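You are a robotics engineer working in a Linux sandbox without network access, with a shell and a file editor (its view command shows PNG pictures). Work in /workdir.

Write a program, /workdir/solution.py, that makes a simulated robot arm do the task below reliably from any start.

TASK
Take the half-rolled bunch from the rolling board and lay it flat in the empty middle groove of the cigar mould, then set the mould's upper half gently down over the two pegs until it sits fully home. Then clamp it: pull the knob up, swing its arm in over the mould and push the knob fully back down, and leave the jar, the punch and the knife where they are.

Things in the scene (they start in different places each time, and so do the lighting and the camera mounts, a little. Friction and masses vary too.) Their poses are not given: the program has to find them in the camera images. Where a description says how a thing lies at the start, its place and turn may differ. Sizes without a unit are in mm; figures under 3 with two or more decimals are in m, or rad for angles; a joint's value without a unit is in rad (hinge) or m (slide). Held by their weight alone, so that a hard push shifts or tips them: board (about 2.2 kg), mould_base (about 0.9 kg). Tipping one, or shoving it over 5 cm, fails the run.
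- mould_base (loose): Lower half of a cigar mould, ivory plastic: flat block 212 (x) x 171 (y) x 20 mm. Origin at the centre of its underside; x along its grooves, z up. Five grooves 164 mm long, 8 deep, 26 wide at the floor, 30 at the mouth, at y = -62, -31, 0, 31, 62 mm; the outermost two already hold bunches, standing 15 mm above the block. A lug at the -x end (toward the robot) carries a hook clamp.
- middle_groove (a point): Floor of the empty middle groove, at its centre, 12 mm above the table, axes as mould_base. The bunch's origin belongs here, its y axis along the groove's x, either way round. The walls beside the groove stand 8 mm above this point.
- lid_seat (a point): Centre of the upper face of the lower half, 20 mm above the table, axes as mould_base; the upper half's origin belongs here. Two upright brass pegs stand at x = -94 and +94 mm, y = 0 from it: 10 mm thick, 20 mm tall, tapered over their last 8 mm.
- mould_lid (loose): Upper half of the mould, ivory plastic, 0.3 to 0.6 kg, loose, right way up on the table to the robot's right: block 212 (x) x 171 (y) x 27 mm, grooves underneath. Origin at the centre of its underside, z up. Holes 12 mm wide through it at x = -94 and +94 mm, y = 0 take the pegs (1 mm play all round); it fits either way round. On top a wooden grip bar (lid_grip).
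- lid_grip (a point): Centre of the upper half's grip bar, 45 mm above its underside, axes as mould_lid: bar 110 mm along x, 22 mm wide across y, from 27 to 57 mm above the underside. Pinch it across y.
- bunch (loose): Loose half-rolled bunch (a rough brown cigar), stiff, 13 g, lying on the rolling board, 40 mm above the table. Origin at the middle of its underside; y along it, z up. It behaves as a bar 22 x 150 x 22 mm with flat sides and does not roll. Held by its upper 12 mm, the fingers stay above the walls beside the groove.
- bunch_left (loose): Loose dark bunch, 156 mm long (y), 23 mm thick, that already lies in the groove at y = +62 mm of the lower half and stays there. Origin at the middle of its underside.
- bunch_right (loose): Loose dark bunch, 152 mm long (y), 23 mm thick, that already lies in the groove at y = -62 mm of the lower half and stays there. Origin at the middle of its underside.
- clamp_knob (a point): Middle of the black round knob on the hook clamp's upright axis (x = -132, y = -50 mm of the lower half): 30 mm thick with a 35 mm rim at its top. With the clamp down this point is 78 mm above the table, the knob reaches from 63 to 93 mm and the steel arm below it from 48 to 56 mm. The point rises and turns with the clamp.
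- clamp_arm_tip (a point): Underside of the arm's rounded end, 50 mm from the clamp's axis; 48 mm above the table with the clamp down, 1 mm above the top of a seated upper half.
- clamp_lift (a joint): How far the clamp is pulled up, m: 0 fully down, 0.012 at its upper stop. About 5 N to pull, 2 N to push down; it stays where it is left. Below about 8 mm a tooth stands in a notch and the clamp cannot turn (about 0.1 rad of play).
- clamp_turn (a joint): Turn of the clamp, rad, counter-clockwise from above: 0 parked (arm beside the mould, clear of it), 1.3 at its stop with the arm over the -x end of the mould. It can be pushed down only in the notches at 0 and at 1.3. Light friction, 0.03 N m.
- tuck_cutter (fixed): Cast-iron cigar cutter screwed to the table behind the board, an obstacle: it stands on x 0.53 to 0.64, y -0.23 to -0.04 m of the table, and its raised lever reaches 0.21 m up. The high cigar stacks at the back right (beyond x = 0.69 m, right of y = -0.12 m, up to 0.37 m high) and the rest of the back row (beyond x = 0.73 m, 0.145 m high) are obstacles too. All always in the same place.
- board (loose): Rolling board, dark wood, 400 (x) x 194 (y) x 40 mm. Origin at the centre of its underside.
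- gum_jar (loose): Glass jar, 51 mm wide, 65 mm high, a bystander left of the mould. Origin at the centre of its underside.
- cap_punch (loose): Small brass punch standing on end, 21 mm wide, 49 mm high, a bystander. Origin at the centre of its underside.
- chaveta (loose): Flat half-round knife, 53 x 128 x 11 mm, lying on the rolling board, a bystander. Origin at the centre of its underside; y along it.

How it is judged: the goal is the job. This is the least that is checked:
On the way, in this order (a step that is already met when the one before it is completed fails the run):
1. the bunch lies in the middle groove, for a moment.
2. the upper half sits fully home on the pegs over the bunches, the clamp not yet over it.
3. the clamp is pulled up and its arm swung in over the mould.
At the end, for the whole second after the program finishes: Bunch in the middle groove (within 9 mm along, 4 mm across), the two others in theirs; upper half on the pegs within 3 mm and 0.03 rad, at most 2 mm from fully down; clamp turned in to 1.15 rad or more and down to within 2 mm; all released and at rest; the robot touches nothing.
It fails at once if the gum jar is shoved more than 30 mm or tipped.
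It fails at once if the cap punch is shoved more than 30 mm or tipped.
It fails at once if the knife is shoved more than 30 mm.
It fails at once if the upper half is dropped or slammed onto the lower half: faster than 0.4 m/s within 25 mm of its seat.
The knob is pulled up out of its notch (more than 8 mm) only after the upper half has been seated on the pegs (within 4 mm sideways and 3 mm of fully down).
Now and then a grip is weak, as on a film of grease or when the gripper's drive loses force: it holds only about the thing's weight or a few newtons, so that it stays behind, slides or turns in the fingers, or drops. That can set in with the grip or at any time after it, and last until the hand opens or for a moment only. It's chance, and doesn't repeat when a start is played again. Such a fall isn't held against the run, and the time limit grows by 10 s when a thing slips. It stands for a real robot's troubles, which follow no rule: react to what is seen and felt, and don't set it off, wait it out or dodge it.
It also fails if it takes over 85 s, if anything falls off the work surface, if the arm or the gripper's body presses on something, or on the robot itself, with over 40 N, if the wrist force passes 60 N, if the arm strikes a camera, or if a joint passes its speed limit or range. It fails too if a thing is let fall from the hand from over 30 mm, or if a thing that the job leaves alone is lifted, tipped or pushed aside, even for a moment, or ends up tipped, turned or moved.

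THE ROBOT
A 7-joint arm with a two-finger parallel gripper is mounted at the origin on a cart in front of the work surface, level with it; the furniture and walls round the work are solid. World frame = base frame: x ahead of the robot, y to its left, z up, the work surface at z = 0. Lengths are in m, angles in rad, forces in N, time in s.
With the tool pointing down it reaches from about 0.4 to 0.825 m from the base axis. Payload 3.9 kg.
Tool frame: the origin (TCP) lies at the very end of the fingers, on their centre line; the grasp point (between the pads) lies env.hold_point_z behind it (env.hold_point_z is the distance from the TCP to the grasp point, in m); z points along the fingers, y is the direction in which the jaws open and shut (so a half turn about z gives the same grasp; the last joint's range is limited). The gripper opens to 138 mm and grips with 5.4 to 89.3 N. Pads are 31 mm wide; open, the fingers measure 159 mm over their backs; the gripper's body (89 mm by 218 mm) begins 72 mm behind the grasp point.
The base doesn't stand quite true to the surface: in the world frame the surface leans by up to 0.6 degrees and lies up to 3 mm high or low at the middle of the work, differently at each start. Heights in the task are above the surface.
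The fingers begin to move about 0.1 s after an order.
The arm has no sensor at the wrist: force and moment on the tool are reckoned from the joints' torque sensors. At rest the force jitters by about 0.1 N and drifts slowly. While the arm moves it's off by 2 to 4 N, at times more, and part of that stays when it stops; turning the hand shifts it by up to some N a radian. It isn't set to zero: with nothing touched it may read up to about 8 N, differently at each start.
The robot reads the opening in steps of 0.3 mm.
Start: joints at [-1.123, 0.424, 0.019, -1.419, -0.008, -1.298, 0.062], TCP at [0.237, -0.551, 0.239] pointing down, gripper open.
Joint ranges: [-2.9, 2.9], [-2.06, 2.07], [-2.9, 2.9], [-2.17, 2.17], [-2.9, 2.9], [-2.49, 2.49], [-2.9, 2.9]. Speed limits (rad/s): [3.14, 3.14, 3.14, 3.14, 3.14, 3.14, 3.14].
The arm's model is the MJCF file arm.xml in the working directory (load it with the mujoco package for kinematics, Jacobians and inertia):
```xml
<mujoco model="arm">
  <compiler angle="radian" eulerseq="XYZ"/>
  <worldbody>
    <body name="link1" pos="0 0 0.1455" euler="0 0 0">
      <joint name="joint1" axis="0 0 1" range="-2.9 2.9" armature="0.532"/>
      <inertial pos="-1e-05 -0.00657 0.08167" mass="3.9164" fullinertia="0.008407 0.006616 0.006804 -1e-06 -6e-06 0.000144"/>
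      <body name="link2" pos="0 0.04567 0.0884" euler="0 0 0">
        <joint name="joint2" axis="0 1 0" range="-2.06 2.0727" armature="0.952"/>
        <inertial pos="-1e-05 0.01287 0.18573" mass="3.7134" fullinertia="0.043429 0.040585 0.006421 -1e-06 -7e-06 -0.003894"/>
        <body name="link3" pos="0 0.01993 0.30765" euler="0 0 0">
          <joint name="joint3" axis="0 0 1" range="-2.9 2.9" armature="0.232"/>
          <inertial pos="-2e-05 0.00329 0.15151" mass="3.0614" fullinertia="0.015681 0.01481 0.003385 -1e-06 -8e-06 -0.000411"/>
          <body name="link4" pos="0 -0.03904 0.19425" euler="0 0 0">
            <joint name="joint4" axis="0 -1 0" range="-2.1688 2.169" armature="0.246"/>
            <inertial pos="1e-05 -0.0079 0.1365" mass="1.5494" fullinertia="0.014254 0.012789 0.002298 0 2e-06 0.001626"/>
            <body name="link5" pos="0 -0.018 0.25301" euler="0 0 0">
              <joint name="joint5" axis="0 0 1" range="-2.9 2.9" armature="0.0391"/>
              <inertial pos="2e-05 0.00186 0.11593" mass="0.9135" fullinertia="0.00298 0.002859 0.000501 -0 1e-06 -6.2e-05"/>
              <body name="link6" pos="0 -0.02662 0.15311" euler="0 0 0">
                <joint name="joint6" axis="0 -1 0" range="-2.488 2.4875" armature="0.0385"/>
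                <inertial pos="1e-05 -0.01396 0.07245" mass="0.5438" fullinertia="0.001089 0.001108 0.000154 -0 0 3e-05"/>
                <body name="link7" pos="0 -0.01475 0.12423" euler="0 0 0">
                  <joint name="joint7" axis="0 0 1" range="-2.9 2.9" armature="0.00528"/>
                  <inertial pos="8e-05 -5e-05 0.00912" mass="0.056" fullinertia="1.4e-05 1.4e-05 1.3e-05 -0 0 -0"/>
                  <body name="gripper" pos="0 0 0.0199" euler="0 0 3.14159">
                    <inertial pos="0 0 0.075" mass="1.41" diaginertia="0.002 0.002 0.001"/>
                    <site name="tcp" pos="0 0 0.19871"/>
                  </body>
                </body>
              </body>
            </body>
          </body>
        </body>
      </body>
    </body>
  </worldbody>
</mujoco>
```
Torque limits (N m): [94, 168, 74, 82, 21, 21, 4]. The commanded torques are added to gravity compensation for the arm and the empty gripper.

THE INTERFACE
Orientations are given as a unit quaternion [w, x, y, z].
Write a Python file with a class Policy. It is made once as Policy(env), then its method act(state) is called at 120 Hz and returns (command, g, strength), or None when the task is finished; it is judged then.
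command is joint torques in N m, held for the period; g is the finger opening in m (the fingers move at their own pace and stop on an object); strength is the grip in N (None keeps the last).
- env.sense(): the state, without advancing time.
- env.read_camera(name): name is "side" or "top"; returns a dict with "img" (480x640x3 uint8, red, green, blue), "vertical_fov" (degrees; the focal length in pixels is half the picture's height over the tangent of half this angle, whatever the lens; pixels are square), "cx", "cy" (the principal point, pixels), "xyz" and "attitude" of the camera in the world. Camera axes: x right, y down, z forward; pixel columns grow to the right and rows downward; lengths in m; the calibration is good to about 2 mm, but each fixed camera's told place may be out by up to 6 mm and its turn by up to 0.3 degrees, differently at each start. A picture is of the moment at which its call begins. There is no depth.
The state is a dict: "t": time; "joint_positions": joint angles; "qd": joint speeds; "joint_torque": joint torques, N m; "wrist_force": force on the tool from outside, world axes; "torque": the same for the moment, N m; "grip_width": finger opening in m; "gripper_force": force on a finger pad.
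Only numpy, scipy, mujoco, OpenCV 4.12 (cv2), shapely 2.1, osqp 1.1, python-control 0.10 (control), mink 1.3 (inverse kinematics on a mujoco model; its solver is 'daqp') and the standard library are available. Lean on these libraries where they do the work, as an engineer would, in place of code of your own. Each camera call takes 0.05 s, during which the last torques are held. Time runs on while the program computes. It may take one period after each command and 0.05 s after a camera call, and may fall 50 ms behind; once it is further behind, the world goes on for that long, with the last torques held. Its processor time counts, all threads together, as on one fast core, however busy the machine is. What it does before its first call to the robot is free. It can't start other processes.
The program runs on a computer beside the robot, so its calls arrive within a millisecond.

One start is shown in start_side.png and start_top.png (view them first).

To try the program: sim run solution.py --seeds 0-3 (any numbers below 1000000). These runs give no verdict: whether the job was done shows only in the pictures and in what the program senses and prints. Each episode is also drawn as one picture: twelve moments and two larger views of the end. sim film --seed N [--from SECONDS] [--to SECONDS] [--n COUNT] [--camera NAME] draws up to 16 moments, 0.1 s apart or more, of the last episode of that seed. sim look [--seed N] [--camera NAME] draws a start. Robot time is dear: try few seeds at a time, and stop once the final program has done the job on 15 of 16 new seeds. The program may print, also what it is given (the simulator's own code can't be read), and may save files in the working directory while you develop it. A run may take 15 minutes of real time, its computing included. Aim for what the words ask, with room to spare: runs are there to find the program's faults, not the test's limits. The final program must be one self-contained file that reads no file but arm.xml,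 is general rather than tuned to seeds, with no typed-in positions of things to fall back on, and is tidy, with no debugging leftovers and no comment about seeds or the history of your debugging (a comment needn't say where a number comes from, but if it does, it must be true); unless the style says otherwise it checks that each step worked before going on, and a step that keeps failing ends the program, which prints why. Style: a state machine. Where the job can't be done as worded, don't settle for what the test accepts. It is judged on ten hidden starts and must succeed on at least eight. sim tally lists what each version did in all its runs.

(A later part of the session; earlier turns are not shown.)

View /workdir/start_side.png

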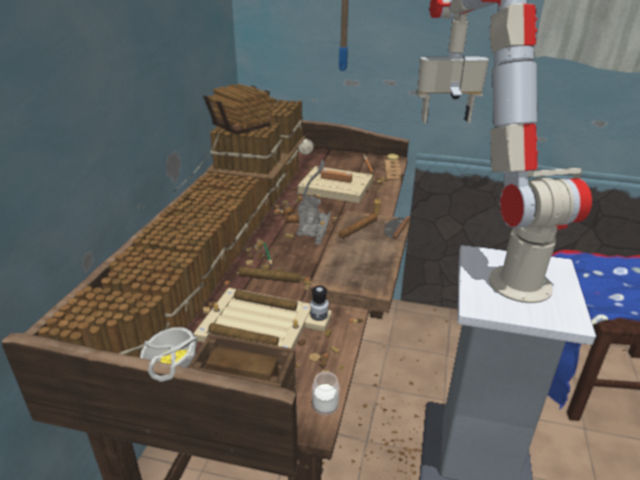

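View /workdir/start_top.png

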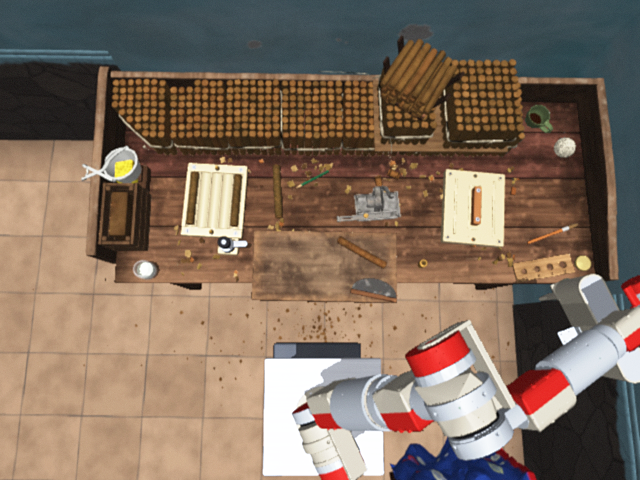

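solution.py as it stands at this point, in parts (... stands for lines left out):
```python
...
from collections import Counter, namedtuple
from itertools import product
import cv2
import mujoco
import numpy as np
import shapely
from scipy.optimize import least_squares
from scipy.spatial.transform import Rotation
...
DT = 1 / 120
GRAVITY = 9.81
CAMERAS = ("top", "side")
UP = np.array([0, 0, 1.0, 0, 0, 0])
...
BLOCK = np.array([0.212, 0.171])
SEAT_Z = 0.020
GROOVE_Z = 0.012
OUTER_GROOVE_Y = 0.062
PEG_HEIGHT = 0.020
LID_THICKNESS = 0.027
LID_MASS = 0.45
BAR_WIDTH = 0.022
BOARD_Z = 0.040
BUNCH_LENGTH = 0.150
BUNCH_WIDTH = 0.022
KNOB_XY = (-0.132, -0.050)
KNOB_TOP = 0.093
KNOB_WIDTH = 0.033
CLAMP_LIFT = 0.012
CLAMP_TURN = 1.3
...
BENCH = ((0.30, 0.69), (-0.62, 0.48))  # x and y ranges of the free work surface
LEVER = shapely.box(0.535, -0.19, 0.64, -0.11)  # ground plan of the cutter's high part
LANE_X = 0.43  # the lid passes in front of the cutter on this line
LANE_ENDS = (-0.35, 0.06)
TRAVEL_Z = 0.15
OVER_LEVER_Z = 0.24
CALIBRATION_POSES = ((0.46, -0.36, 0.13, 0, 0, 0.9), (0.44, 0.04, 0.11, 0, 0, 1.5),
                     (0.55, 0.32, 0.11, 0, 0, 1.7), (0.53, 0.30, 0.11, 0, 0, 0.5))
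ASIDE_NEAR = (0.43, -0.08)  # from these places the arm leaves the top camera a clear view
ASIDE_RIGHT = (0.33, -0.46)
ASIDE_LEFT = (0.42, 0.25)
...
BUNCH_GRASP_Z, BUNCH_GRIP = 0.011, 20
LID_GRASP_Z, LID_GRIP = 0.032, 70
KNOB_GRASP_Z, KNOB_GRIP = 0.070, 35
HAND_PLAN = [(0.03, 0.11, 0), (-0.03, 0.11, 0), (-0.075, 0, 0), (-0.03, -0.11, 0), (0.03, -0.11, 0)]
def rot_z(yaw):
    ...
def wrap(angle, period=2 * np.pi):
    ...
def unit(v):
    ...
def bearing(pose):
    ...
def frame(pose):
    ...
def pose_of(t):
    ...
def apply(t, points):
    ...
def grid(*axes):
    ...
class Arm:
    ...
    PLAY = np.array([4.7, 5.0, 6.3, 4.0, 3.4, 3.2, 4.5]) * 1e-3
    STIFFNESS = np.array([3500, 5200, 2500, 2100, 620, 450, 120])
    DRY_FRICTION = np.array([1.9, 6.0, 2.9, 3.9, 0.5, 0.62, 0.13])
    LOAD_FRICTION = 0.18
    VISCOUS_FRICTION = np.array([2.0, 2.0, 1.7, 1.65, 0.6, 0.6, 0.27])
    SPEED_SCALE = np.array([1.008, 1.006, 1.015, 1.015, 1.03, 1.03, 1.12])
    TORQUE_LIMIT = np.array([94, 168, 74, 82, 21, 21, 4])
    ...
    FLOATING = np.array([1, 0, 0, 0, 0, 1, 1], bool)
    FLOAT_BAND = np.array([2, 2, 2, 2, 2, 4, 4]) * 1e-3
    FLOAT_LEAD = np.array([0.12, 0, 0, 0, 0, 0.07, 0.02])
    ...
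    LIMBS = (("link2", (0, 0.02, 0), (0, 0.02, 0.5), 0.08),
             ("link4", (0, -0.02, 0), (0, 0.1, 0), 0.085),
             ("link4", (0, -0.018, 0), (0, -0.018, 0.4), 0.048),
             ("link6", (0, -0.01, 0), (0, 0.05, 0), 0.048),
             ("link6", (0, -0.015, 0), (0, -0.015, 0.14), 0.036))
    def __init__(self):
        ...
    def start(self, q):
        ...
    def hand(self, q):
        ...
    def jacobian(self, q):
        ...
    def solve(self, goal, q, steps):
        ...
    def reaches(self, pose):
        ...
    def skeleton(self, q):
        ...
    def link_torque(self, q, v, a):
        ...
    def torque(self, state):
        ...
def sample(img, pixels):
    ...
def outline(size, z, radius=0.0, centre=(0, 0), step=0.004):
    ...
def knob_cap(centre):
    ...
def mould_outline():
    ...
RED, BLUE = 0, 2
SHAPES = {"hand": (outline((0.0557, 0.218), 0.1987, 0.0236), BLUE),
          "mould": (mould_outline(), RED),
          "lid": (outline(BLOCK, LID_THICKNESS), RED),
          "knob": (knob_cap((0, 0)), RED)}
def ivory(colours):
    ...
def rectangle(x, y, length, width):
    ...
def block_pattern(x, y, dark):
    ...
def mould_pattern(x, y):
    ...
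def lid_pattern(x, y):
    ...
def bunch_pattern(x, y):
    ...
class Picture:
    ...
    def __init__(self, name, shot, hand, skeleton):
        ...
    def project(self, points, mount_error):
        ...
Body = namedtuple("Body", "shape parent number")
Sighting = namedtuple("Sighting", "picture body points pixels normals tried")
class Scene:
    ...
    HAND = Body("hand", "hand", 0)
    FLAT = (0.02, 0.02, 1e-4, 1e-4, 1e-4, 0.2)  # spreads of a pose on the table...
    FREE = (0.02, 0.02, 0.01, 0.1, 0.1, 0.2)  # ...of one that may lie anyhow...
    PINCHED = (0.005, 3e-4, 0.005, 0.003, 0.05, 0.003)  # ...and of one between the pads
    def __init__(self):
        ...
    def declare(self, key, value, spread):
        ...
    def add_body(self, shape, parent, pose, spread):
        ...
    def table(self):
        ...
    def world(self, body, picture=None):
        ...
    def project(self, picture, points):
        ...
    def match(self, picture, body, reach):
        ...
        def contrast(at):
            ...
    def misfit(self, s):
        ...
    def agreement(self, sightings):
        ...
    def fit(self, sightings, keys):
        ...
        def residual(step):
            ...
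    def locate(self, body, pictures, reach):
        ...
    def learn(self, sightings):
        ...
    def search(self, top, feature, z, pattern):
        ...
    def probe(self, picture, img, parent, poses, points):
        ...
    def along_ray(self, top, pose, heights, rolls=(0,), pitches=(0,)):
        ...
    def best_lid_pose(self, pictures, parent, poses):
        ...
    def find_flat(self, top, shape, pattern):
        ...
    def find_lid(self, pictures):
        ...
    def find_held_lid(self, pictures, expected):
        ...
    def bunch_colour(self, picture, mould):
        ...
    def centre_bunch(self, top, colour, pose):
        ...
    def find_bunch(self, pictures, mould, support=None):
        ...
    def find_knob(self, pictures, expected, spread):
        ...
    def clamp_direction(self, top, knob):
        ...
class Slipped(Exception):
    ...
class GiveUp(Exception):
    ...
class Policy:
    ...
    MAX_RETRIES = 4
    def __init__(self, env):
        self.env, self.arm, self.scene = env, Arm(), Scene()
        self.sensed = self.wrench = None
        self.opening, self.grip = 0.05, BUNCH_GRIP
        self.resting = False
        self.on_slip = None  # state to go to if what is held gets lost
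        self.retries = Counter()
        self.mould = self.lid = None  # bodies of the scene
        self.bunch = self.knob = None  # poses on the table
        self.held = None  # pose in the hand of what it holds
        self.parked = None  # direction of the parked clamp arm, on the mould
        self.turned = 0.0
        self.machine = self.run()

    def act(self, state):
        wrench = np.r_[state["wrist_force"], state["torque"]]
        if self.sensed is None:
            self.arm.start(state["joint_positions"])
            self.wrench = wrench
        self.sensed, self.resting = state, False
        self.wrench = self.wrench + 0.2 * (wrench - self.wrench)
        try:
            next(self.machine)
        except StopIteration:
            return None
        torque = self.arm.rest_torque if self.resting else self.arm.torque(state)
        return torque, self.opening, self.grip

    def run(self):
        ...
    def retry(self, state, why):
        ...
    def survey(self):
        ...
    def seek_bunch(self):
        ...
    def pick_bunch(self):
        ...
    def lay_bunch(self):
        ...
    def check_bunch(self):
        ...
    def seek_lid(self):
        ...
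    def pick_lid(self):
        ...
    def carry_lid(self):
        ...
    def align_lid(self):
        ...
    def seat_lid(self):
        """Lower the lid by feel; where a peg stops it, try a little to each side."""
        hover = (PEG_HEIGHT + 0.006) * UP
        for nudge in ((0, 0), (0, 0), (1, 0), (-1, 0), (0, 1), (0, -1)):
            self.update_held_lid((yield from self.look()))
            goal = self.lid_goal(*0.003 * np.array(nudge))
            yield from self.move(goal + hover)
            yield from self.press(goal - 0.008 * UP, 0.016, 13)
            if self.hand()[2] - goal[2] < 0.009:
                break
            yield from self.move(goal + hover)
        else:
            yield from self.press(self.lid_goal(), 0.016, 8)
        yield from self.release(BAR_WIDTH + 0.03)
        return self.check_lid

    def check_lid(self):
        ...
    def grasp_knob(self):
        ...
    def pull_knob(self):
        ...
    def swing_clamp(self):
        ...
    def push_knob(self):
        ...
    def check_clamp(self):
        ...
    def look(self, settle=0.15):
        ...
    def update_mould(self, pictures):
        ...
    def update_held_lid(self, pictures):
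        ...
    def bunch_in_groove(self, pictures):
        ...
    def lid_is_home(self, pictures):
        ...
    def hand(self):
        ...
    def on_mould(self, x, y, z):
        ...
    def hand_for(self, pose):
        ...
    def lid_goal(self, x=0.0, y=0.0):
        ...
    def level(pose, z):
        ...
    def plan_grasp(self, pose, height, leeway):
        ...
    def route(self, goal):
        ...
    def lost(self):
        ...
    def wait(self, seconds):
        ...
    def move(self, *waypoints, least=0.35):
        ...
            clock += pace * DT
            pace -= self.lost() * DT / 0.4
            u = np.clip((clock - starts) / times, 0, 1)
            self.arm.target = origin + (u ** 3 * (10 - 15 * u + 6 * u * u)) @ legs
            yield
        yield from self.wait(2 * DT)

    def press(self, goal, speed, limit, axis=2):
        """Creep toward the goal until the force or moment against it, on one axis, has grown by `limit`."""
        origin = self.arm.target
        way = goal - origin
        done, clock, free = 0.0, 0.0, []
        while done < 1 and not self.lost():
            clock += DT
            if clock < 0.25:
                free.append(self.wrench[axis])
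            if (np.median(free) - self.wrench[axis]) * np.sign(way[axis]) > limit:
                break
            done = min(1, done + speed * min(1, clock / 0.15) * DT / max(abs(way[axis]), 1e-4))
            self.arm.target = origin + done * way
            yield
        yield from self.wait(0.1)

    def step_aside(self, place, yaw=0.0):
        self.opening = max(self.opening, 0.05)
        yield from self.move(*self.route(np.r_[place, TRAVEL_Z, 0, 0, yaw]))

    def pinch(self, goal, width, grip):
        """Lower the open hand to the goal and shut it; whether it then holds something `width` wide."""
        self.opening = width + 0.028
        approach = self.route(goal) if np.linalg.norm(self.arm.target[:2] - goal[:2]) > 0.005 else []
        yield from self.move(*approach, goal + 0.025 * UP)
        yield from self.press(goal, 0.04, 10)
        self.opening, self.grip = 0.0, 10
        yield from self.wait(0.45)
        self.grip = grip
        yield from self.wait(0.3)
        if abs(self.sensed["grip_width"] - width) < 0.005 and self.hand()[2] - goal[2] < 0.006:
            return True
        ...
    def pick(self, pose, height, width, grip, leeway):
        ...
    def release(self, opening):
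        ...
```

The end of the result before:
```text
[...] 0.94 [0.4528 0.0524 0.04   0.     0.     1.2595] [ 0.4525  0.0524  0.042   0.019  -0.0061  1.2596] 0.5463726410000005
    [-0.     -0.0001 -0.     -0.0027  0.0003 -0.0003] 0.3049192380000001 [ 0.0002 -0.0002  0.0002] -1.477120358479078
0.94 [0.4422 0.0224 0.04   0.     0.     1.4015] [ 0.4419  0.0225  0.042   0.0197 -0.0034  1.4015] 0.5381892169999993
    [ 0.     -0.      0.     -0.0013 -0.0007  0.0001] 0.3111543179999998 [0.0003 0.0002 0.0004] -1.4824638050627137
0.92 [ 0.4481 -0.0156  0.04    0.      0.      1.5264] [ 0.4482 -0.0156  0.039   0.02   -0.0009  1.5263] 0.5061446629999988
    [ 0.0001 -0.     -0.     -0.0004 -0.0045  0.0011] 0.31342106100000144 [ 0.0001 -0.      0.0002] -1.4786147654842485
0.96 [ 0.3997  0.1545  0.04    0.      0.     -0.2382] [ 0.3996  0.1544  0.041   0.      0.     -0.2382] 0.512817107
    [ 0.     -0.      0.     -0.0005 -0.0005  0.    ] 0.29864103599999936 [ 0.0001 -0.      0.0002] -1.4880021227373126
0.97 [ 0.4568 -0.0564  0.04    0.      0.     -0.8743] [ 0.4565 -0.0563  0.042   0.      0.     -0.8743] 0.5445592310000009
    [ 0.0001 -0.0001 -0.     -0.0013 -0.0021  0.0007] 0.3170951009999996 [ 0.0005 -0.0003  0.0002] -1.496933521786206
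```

```bash
cd /workdir; cat solution.py dbg_tail.py > t.py; sim run t.py --seeds 0; cat data/run_26079.txt
```

```text
seed 0: ran (45.24 s, 1.13 s of it while the program computed)
  peaks (forces smoothed over 0.04 s; joint_speed as a share of its limit): {'wrist_N': 26.58, 'joint_speed': 0.77}
  printed:
    Done: the bunch is in, the lid is home and the clamp is closed.
    id 26079 t=43.9
seed 0 drawn, picture: /workdir/pics/film_11_0.png
1 run
0.0 survey w=137.5
0.0    agreement 826.1
0.0    agreement 972.2
6.1    agreement 864.3
6.1    clamp_direction -1860.0
6.1    find_bunch [  22.4 -427.9   40.    -0.    -0.  1551.7]
6.1 pick_bunch w=49.9
9.3    press 10 [ 0.2  0.3 -0.1  0.6 -0.9  0.2] [-0.1 -0.2  0.9 -0.   0.1 -0. ]
10.1 lay_bunch w=21.3
14.8    press 6 [ 0.4  0.8  6.5  1.1 -0.8 -0.3] [-2.3 -0.3  9.7  0.2  4.5  0.2]
15.3 check_bunch w=35.9
18.1    agreement 989.1
18.1    mould [ 560.2  330.5    3.6    4.3    2.9 -390.3]
18.1    find_bunch [ 2.8  0.8 12.  -0.  -0.  -0.6]
18.1 pick_lid w=35.9
20.0    press 10 [ 0.3 -0.3  0.8 -1.1 -1.   0.9] [ 0.1 -0.8  1.3 -0.6 -0.7 -0.3]
20.7 carry_lid w=21.8
23.7    agreement 983.7
23.7    mould [ 560.2  330.6    3.6    4.3    2.9 -390.2]
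23.7    agreement 775.1
23.7    held [ -0.2  -0.  -31.8   0.   -0.1  -0. ] [ -0.7   0.1 -32.   -1.6  -2.5   1.2]
23.7 align_lid w=21.8
26.1    agreement 782.4
26.1    held [ -0.7   0.1 -32.   -1.6  -2.5   1.2] [ -0.3  -0.3 -32.5   0.7  -1.4   0.5]
26.8 seat_lid w=21.8
27.0    agreement 809.5
27.0    held [ -0.3  -0.3 -32.5   0.7  -1.4   0.5] [ -0.4  -0.2 -32.3   0.4  -2.5  -0.1]
29.4    press 13 [ 0.9  0.7  8.5  1.1 -1.8  0.5] [-3.7 -1.8 18.   0.   5.  -0. ]
29.9 check_lid w=52.0
32.3    agreement 844.4
32.3    find_lid [ 1.3  3.6 20.5  3.2 -2.9  3. ]
32.3    agreement 1000.0
32.3    find_knob [-130.7  -47.5    0.3   -0.    -0.     3. ]
32.3 grasp_knob w=52.0
35.3    press 10 [-0.4 -0.4  0.3 -1.1  0.7  1. ] [-0.2  0.2 -0.5  0.6 -0.9 -0.2]
36.1 pull_knob w=33.4
37.2    agreement 1000.0
37.2    find_knob [-130.9  -47.7   10.1   -0.    -0.     3. ]
37.2 swing_clamp w=33.4
39.9    press 0.15 [  0.2  -0.6  -0.1  -0.7   0.1 -25.5] [-0.   1.4  1.1  1.9  0.1 -2.2]
39.9 push_knob w=33.4
41.1    press 13 [ 0.5 -0.4  6.5 -0.8  0.4 -1.7] [-2.7 -1.7 15.2 -4.9  5.9 -0.6]
41.5 check_clamp w=58.0
43.5    agreement 847.2
43.5    find_lid [ 0.8  3.4 20.6  3.8 -1.4  8.3]
43.5    agreement 1000.0
43.5    find_knob [-131.1  -48.5    0.2   -0.    -0.     8.3]
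43.5    clamp_direction -555.8
43.5 wait w=58.0
43.9 None w=58.0
```

View /workdir/pics/film_11_0.png

```bash
cd /workdir; cat > pl.py <<'E'
exec(open('off.py').read())
import sys,matplotlib.pyplot as plt
D=pickle.load(open(f'data/run_{sys.argv[1]}.pkl','rb'));L=D['log']
if len(sys.argv)>2: L=L[(L[:,0]>float(sys.argv[2]))&(L[:,0]<float(sys.argv[3]))]
t=L[:,0];H=np.array([pose_of(A.hand(q)) for q in L[:,7:14]]);e=H-L[:,1:7];e[:,5]=wrap(e[:,5])
f,a=plt.subplots(7,1,figsize=(18,14),sharex=True)
a[0].plot(t,H[:,2]*1e3);a[1].plot(t,e[:,:3]*1e3);a[2].plot(t,e[:,3:]*1e3);a[3].plot(t,L[:,14:17]);a[4].plot(t,L[:,17:20]);a[5].plot(t,L[:,20].clip(0,.06)*1e3);a[6].plot(t,L[:,21])
for x in a:x.grid()
plt.tight_layout();plt.savefig('a.png',dpi=85)
E
python pl.py 26079 8 44
```

View /workdir/a.png

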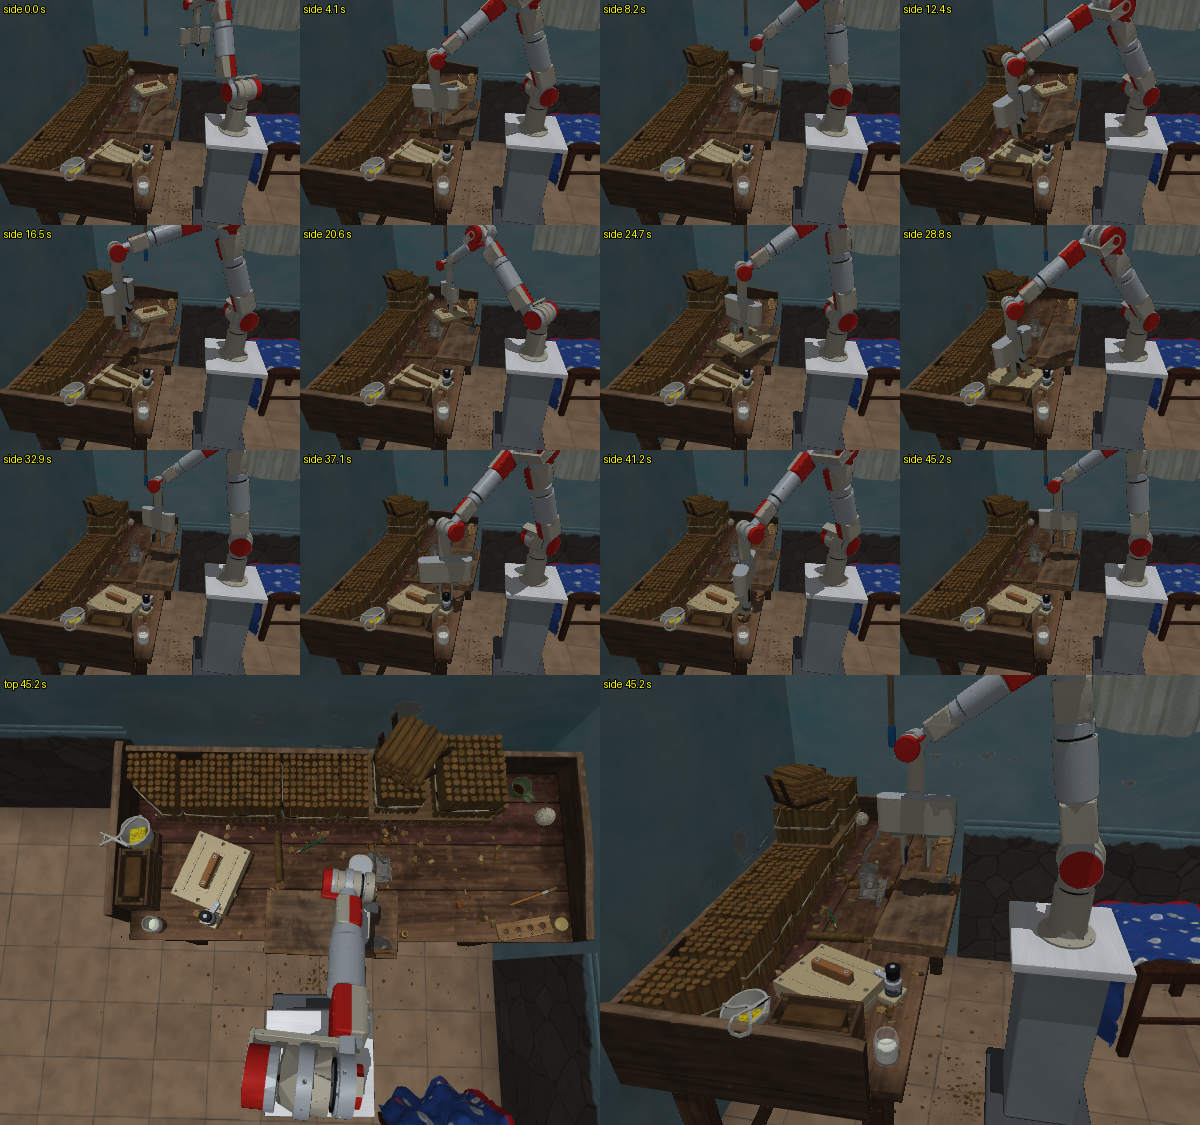

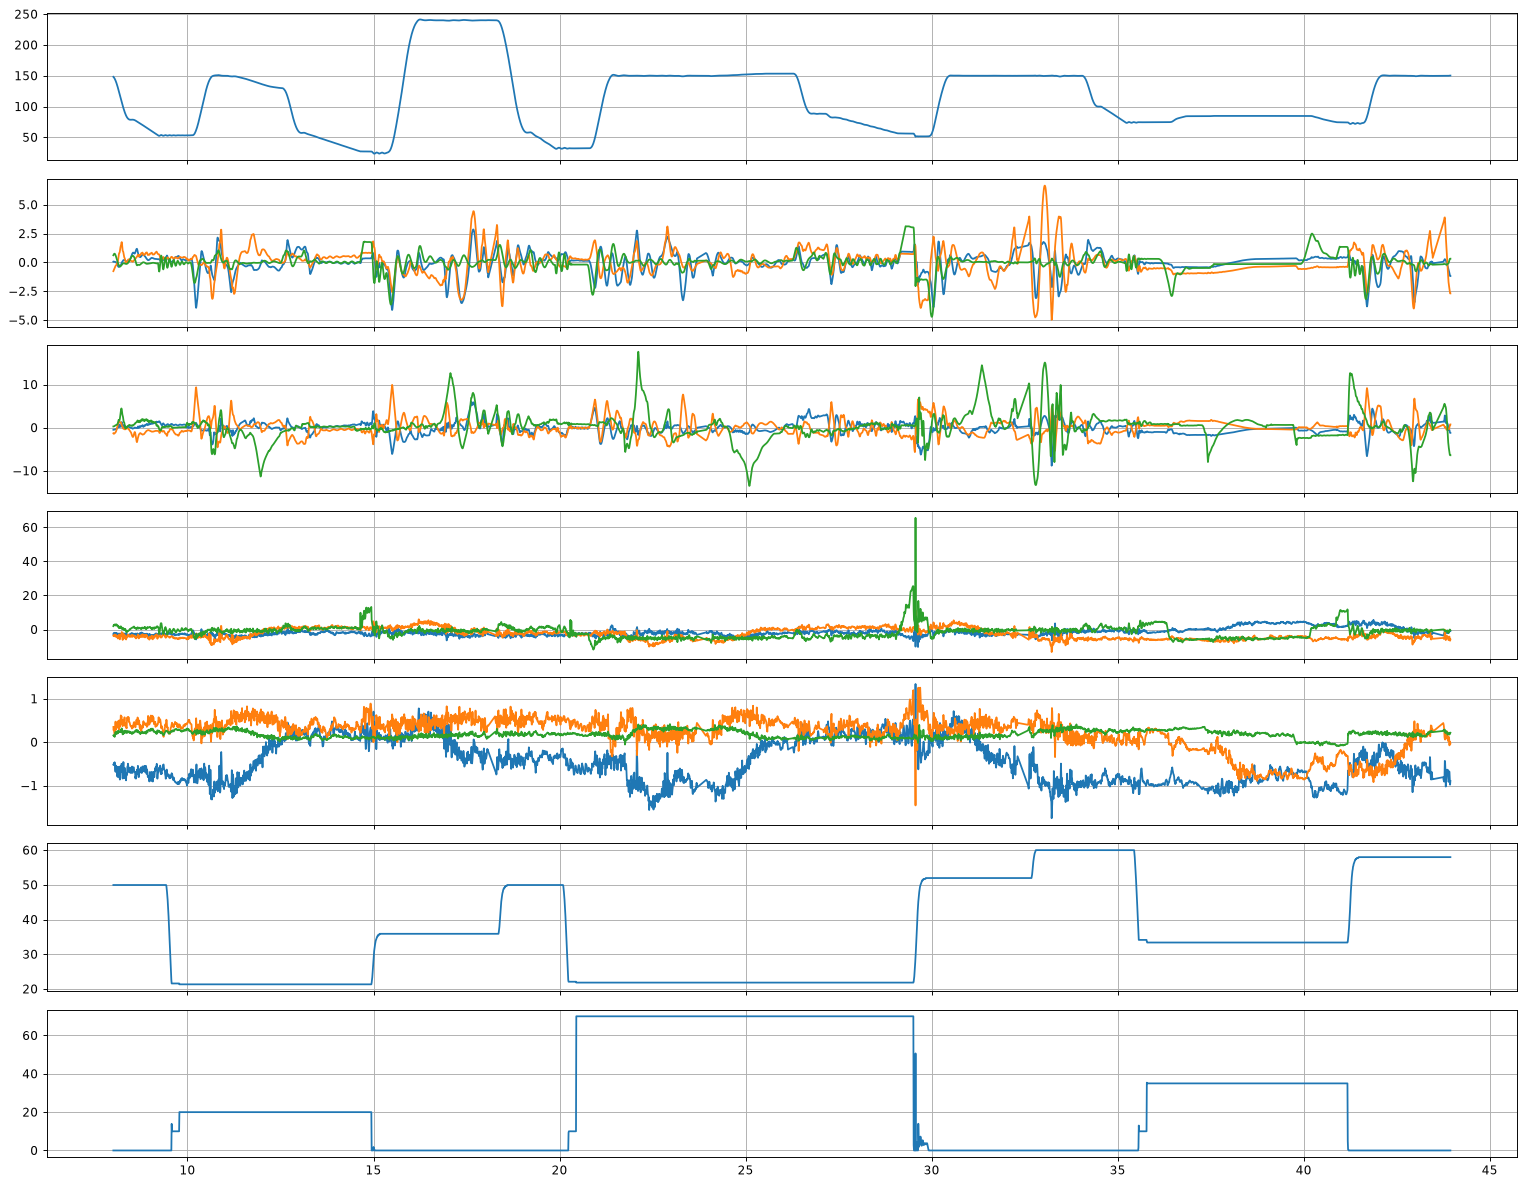

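```bash
cd /workdir; python - <<'E'
s=open('solution.py').read()
a=s.index('    def press(');b=s.index('    def step_aside')
s=s[:a]+'''    def press(self, goal, speed, limit, axis=2):
        """Creep toward the goal until the force or moment against it, on one axis, has grown by `limit`.

        Then ease off, so that the wound-up joints do not spring on when the hand opens.
        """
        step = (goal - self.arm.target) / max(abs(goal[axis] - self.arm.target[axis]), 1e-4) * speed * DT
        sign = np.sign(step[axis])
        clock, free = 0.0, [self.wrench[axis]]

        def resistance():
            return (np.median(free) - self.wrench[axis]) * sign

        while (goal[axis] - self.arm.target[axis]) * sign > 0 and resistance() < limit and not self.lost():
            clock += DT
            if clock < 0.25:
                free.append(self.wrench[axis])
            self.arm.target = self.arm.target + step * min(1, clock / 0.15)
            yield
        if resistance() >= limit:
            for _ in range(round(0.6 / DT)):
                if resistance() < 0.45 * limit:
                    break
                self.arm.target = self.arm.target - 0.6 * step
                yield
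        yield from self.wait(0.1)

'''+s[b:]
s=s.replace("goal[2] < 0.009:","goal[2] < 0.004:")
s=s.replace('''        self.sensed, self.resting = state, False
''','''        self.sensed, looking, self.resting = state, self.resting, False
''').replace('''        torque = self.arm.rest_torque if''','''        if looking:
            state = self.env.sense()
        torque = self.arm.rest_torque if''')
s=s.replace("        self.sensed = self.wrench = None\n","        self.sensed = self.wrench = self.side_eye = None\n")
open('solution.py','w').write(s)
E
cat > r.sh <<'E'
cat solution.py dbg_tail.py $2 > t.py; sim run t.py --seeds $1 | tee last.txt
for i in $(grep -oP 'id \K\d+' last.txt); do echo "== $i"; grep -vE "agreement|press 10|w=" data/run_$i.txt; done
E
bash r.sh 1-4
```

```text
seed 1: ran (44.93 s, 1.07 s of it while the program computed)
  peaks (forces smoothed over 0.04 s; joint_speed as a share of its limit): {'wrist_N': 14.17, 'joint_speed': 0.72}
  printed:
    Done: the bunch is in, the lid is home and the clamp is closed.
    id 27166 t=43.6
seed 2: ran (46.61 s, 1.14 s of it while the program computed)
  peaks (forces smoothed over 0.04 s; joint_speed as a share of its limit): {'wrist_N': 12.68, 'joint_speed': 0.73}
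  printed:
    Done: the bunch is in, the lid is home and the clamp is closed.
    id 24414 t=45.3
seed 3: ran (45.77 s, 1.05 s of it while the program computed)
  peaks (forces smoothed over 0.04 s; joint_speed as a share of its limit): {'wrist_N': 15.11, 'joint_speed': 0.71}
  printed:
    Done: the bunch is in, the lid is home and the clamp is closed.
    id 24805 t=44.5
seed 4: ran (46.17 s, 1.15 s of it while the program computed)
  peaks (forces smoothed over 0.04 s; joint_speed as a share of its limit): {'wrist_N': 14.18, 'joint_speed': 0.71}
  printed:
    Done: the bunch is in, the lid is home and the clamp is closed.
    id 27054 t=44.9
seed 1 drawn, picture: /workdir/pics/film_15_1.png
seed 2 drawn, picture: /workdir/pics/film_15_2.png
seed 3 drawn, picture: /workdir/pics/film_15_3.png
seed 4 drawn, picture: /workdir/pics/film_15_4.png
4 run
== 27166
6.1    clamp_direction -1320.7
6.1    find_bunch [ -170.4  -292.6    40.     -0.     -0.  -1449.3]
14.0    press 6 [ 0.3  0.   6.2 -0.1 -0.8  1.1] [0.3 1.5 1.4 1.2 0.1 1.1]
17.1    mould [553.1 371.3  -1.   -2.2   7.7 167.8]
17.1    find_bunch [-0.2 -0.3 12.  -0.  -0.   2.6]
23.4    mould [553.1 371.3  -1.   -2.2   7.7 167.4]
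23.4    held [ -0.3   0.  -31.6   0.    0.9  -0. ] [  0.9   0.3 -32.9  -0.4   2.7   1.1]
25.4    held [  0.9   0.3 -32.9  -0.4   2.7   1.1] [  0.7   0.  -32.8   1.9   4.4   0. ]
26.2    held [  0.7   0.  -32.8   1.9   4.4   0. ] [  0.7  -0.  -32.9   0.6   6.2  -0.3]
29.0    press 13 [-0.3 -0.3  8.  -1.   1.1 -0.9] [1.4 1.2 5.4 2.9 4.  0.8]
31.6    find_lid [-0.3 -0.3 20.1  1.4 -2.4 -2.1]
31.6    find_knob [-131.9  -50.2    0.1   -0.    -0.    -2.1]
36.4    find_knob [-132.9  -50.2   10.6   -0.    -0.    -2.1]
39.2    press 0.15 [  0.1  -0.9  -0.1  -1.    0.8 -27.5] [ 0.4  0.9  0.9  1.5 -1.1 -0.4]
40.8    press 13 [ 0.2 -0.3  6.2 -0.1  0.   0.5] [ 1.4 -0.1  4.4  0.4 -0.4 -0.1]
43.2    find_lid [-0.5  0.3 20.1  2.4 -1.   7.9]
43.2    find_knob [-131.5  -50.8   -0.    -0.    -0.     7.9]
43.2    clamp_direction -3.8
== 24414
6.0    clamp_direction -1824.2
6.0    find_bunch [  28.5 -356.1   40.    -0.    -0.  1870.8]
15.3    press 6 [-0.5  0.   6.9 -0.2  0.9 -0.5] [ 0.2  0.2  0.9  0.6 -1.3 -0. ]
18.4    mould [ 536.3  326.2    0.8    4.9    1.8 -344. ]
18.4    find_bunch [ 0.2  0.5 12.  -0.  -0.   0.4]
24.2    mould [ 536.3  326.2    0.8    4.9    1.8 -343.8]
24.2    held [ -0.5   0.  -31.9   0.    0.9  -0. ] [  0.1   0.2 -35.5  -1.1 -30.1   3.3]
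26.6    held [  0.1   0.2 -35.5  -1.1 -30.1   3.3] [ -0.7  -0.5 -33.    1.7  -3.9   1.2]
27.5    held [ -0.7  -0.5 -33.    1.7  -3.9   1.2] [ -0.6  -0.4 -32.7   1.5  -6.6   0.8]
30.3    press 13 [ 0.4  0.2  8.8  0.9 -1.3  0. ] [ 0.4 -0.4  5.   1.  -6.   0. ]
33.2    find_lid [-0.5  0.5 21.1 10.4 -1.4  3.3]
33.2    find_knob [-131.8  -50.1    0.1   -0.    -0.     3.3]
38.1    find_knob [-132.6  -50.5   11.2   -0.    -0.     3.3]
40.9    press 0.15 [ -0.4  -0.4  -0.2  -1.1   1.1 -35.5] [ 0.5  0.1  1.3 -0.4 -0.7 -0.5]
42.5    press 13 [-0.3 -0.1  6.2 -0.3  0.8  0.5] [ 1.8  0.4  4.4  4.4 -1.2 -1.1]
44.8    find_lid [-1.   0.5 21.1 11.4 -1.5  3.9]
44.8    find_knob [-132.2  -50.3   -0.    -0.    -0.     3.9]
44.8    clamp_direction -513.5
== 24805
6.1    clamp_direction -1546.9
6.1    find_bunch [  -81.6  -299.     40.     -0.     -0.  -1432.2]
14.7    press 6 [ 0.2 -0.5  6.7 -0.5 -0.1 -0.7] [ 0.5  1.7  1.9  1.2 -1.4  0.6]
17.9    mould [557.5 373.7  -1.3   1.5  -6.7 -51.7]
17.9    find_bunch [-0.6 -1.1 12.  -0.   0.   1.7]
23.8    mould [557.5 373.7  -1.3   1.5  -6.7 -51.6]
23.8    held [ -0.4  -0.  -31.6   0.    0.4  -0. ] [ -0.4   0.1 -32.2  -0.5  -2.    0.9]
25.9    held [ -0.4   0.1 -32.2  -0.5  -2.    0.9] [  0.   -0.3 -32.3   0.7  -2.1   1. ]
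26.8    held [  0.   -0.3 -32.3   0.7  -2.1   1. ] [ -0.   -0.3 -32.1   1.3  -1.5  -0.1]
29.7    press 13 [ 0.1 -0.3  8.9 -0.2 -0.4 -1.2] [ 0.9  1.5  4.3  4.1 -2.4  0.6]
32.3    find_lid [ 0.2 -1.2 20.5  1.3 -3.3  1.3]
32.3    find_knob [-131.9  -49.8    0.1   -0.     0.     1.3]
37.2    find_knob [-132.   -49.9   10.3   -0.     0.     1.3]
40.1    press 0.15 [  0.3  -0.4  -0.1  -0.2  -0.3 -31. ] [ 0.2 -1.7  0.7 -2.6 -0.8 -0.4]
41.6    press 13 [ 0.3 -0.3  6.3 -0.1  0.  -0.2] [ 1.7  0.5  3.9 -0.3 -1.9 -0.2]
44.0    find_lid [-0.2 -1.1 20.6  2.  -3.2  6.7]
44.0    find_knob [-132.2  -50.4    0.5   -0.     0.     6.7]
44.0    clamp_direction -221.6
== 27054
6.0    clamp_direction -1835.9
6.0    find_bunch [ -18.5 -344.8   40.    -0.    -0.  1755.2]
14.8    press 6 [-0.3 -0.2  6.1 -0.9  0.6 -0.2] [ 0.7  0.1  0.7  0.4 -2.6  0. ]
17.9    mould [ 581.3  340.5    1.2   -2.3    6.5 -352.4]
17.9    find_bunch [-1.6 -1.  12.  -0.  -0.   0.2]
23.6    mould [ 581.3  340.5    1.2   -2.3    6.5 -352.4]
23.6    held [  0.3  -0.  -31.6  -0.   -0.4  -0. ] [  0.5   0.2 -31.9  -0.2  -0.    0.1]
26.0    held [  0.5   0.2 -31.9  -0.2  -0.    0.1] [  1.2  -0.1 -31.5  -0.1  -4.2  -0.2]
26.9    held [  1.2  -0.1 -31.5  -0.1  -4.2  -0.2] [  1.2  -0.2 -31.5  -0.3  -4.8  -0.9]
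29.8    press 13 [ 0.7  0.4  8.5  0.6 -1.8 -0.1] [ 0.1  0.5  4.1  0.2 -4.9 -0.4]
32.6    find_lid [ 0.6 -0.  20.3  4.4 -3.1  2. ]
32.6    find_knob [-132.1  -49.9    0.3   -0.    -0.     2. ]
37.5    find_knob [-132.7  -50.3   10.5   -0.    -0.     2. ]
40.4    press 0.15 [ -0.9  -0.4  -0.2  -1.6   1.9 -35.8] [ 0.1 -0.9 -1.  -1.7 -0.1 -0.4]
42.0    press 13 [-0.4  0.4  6.5 -0.5  0.3  1.9] [ 0.6  1.4  5.9  3.1 -2.  -0.2]
44.4    find_lid [ 0.4 -0.2 20.3  4.7 -3.5  1.9]
44.4    find_knob [-132.2  -50.     0.3   -0.    -0.     1.9]
44.4    clamp_direction -523.3
```

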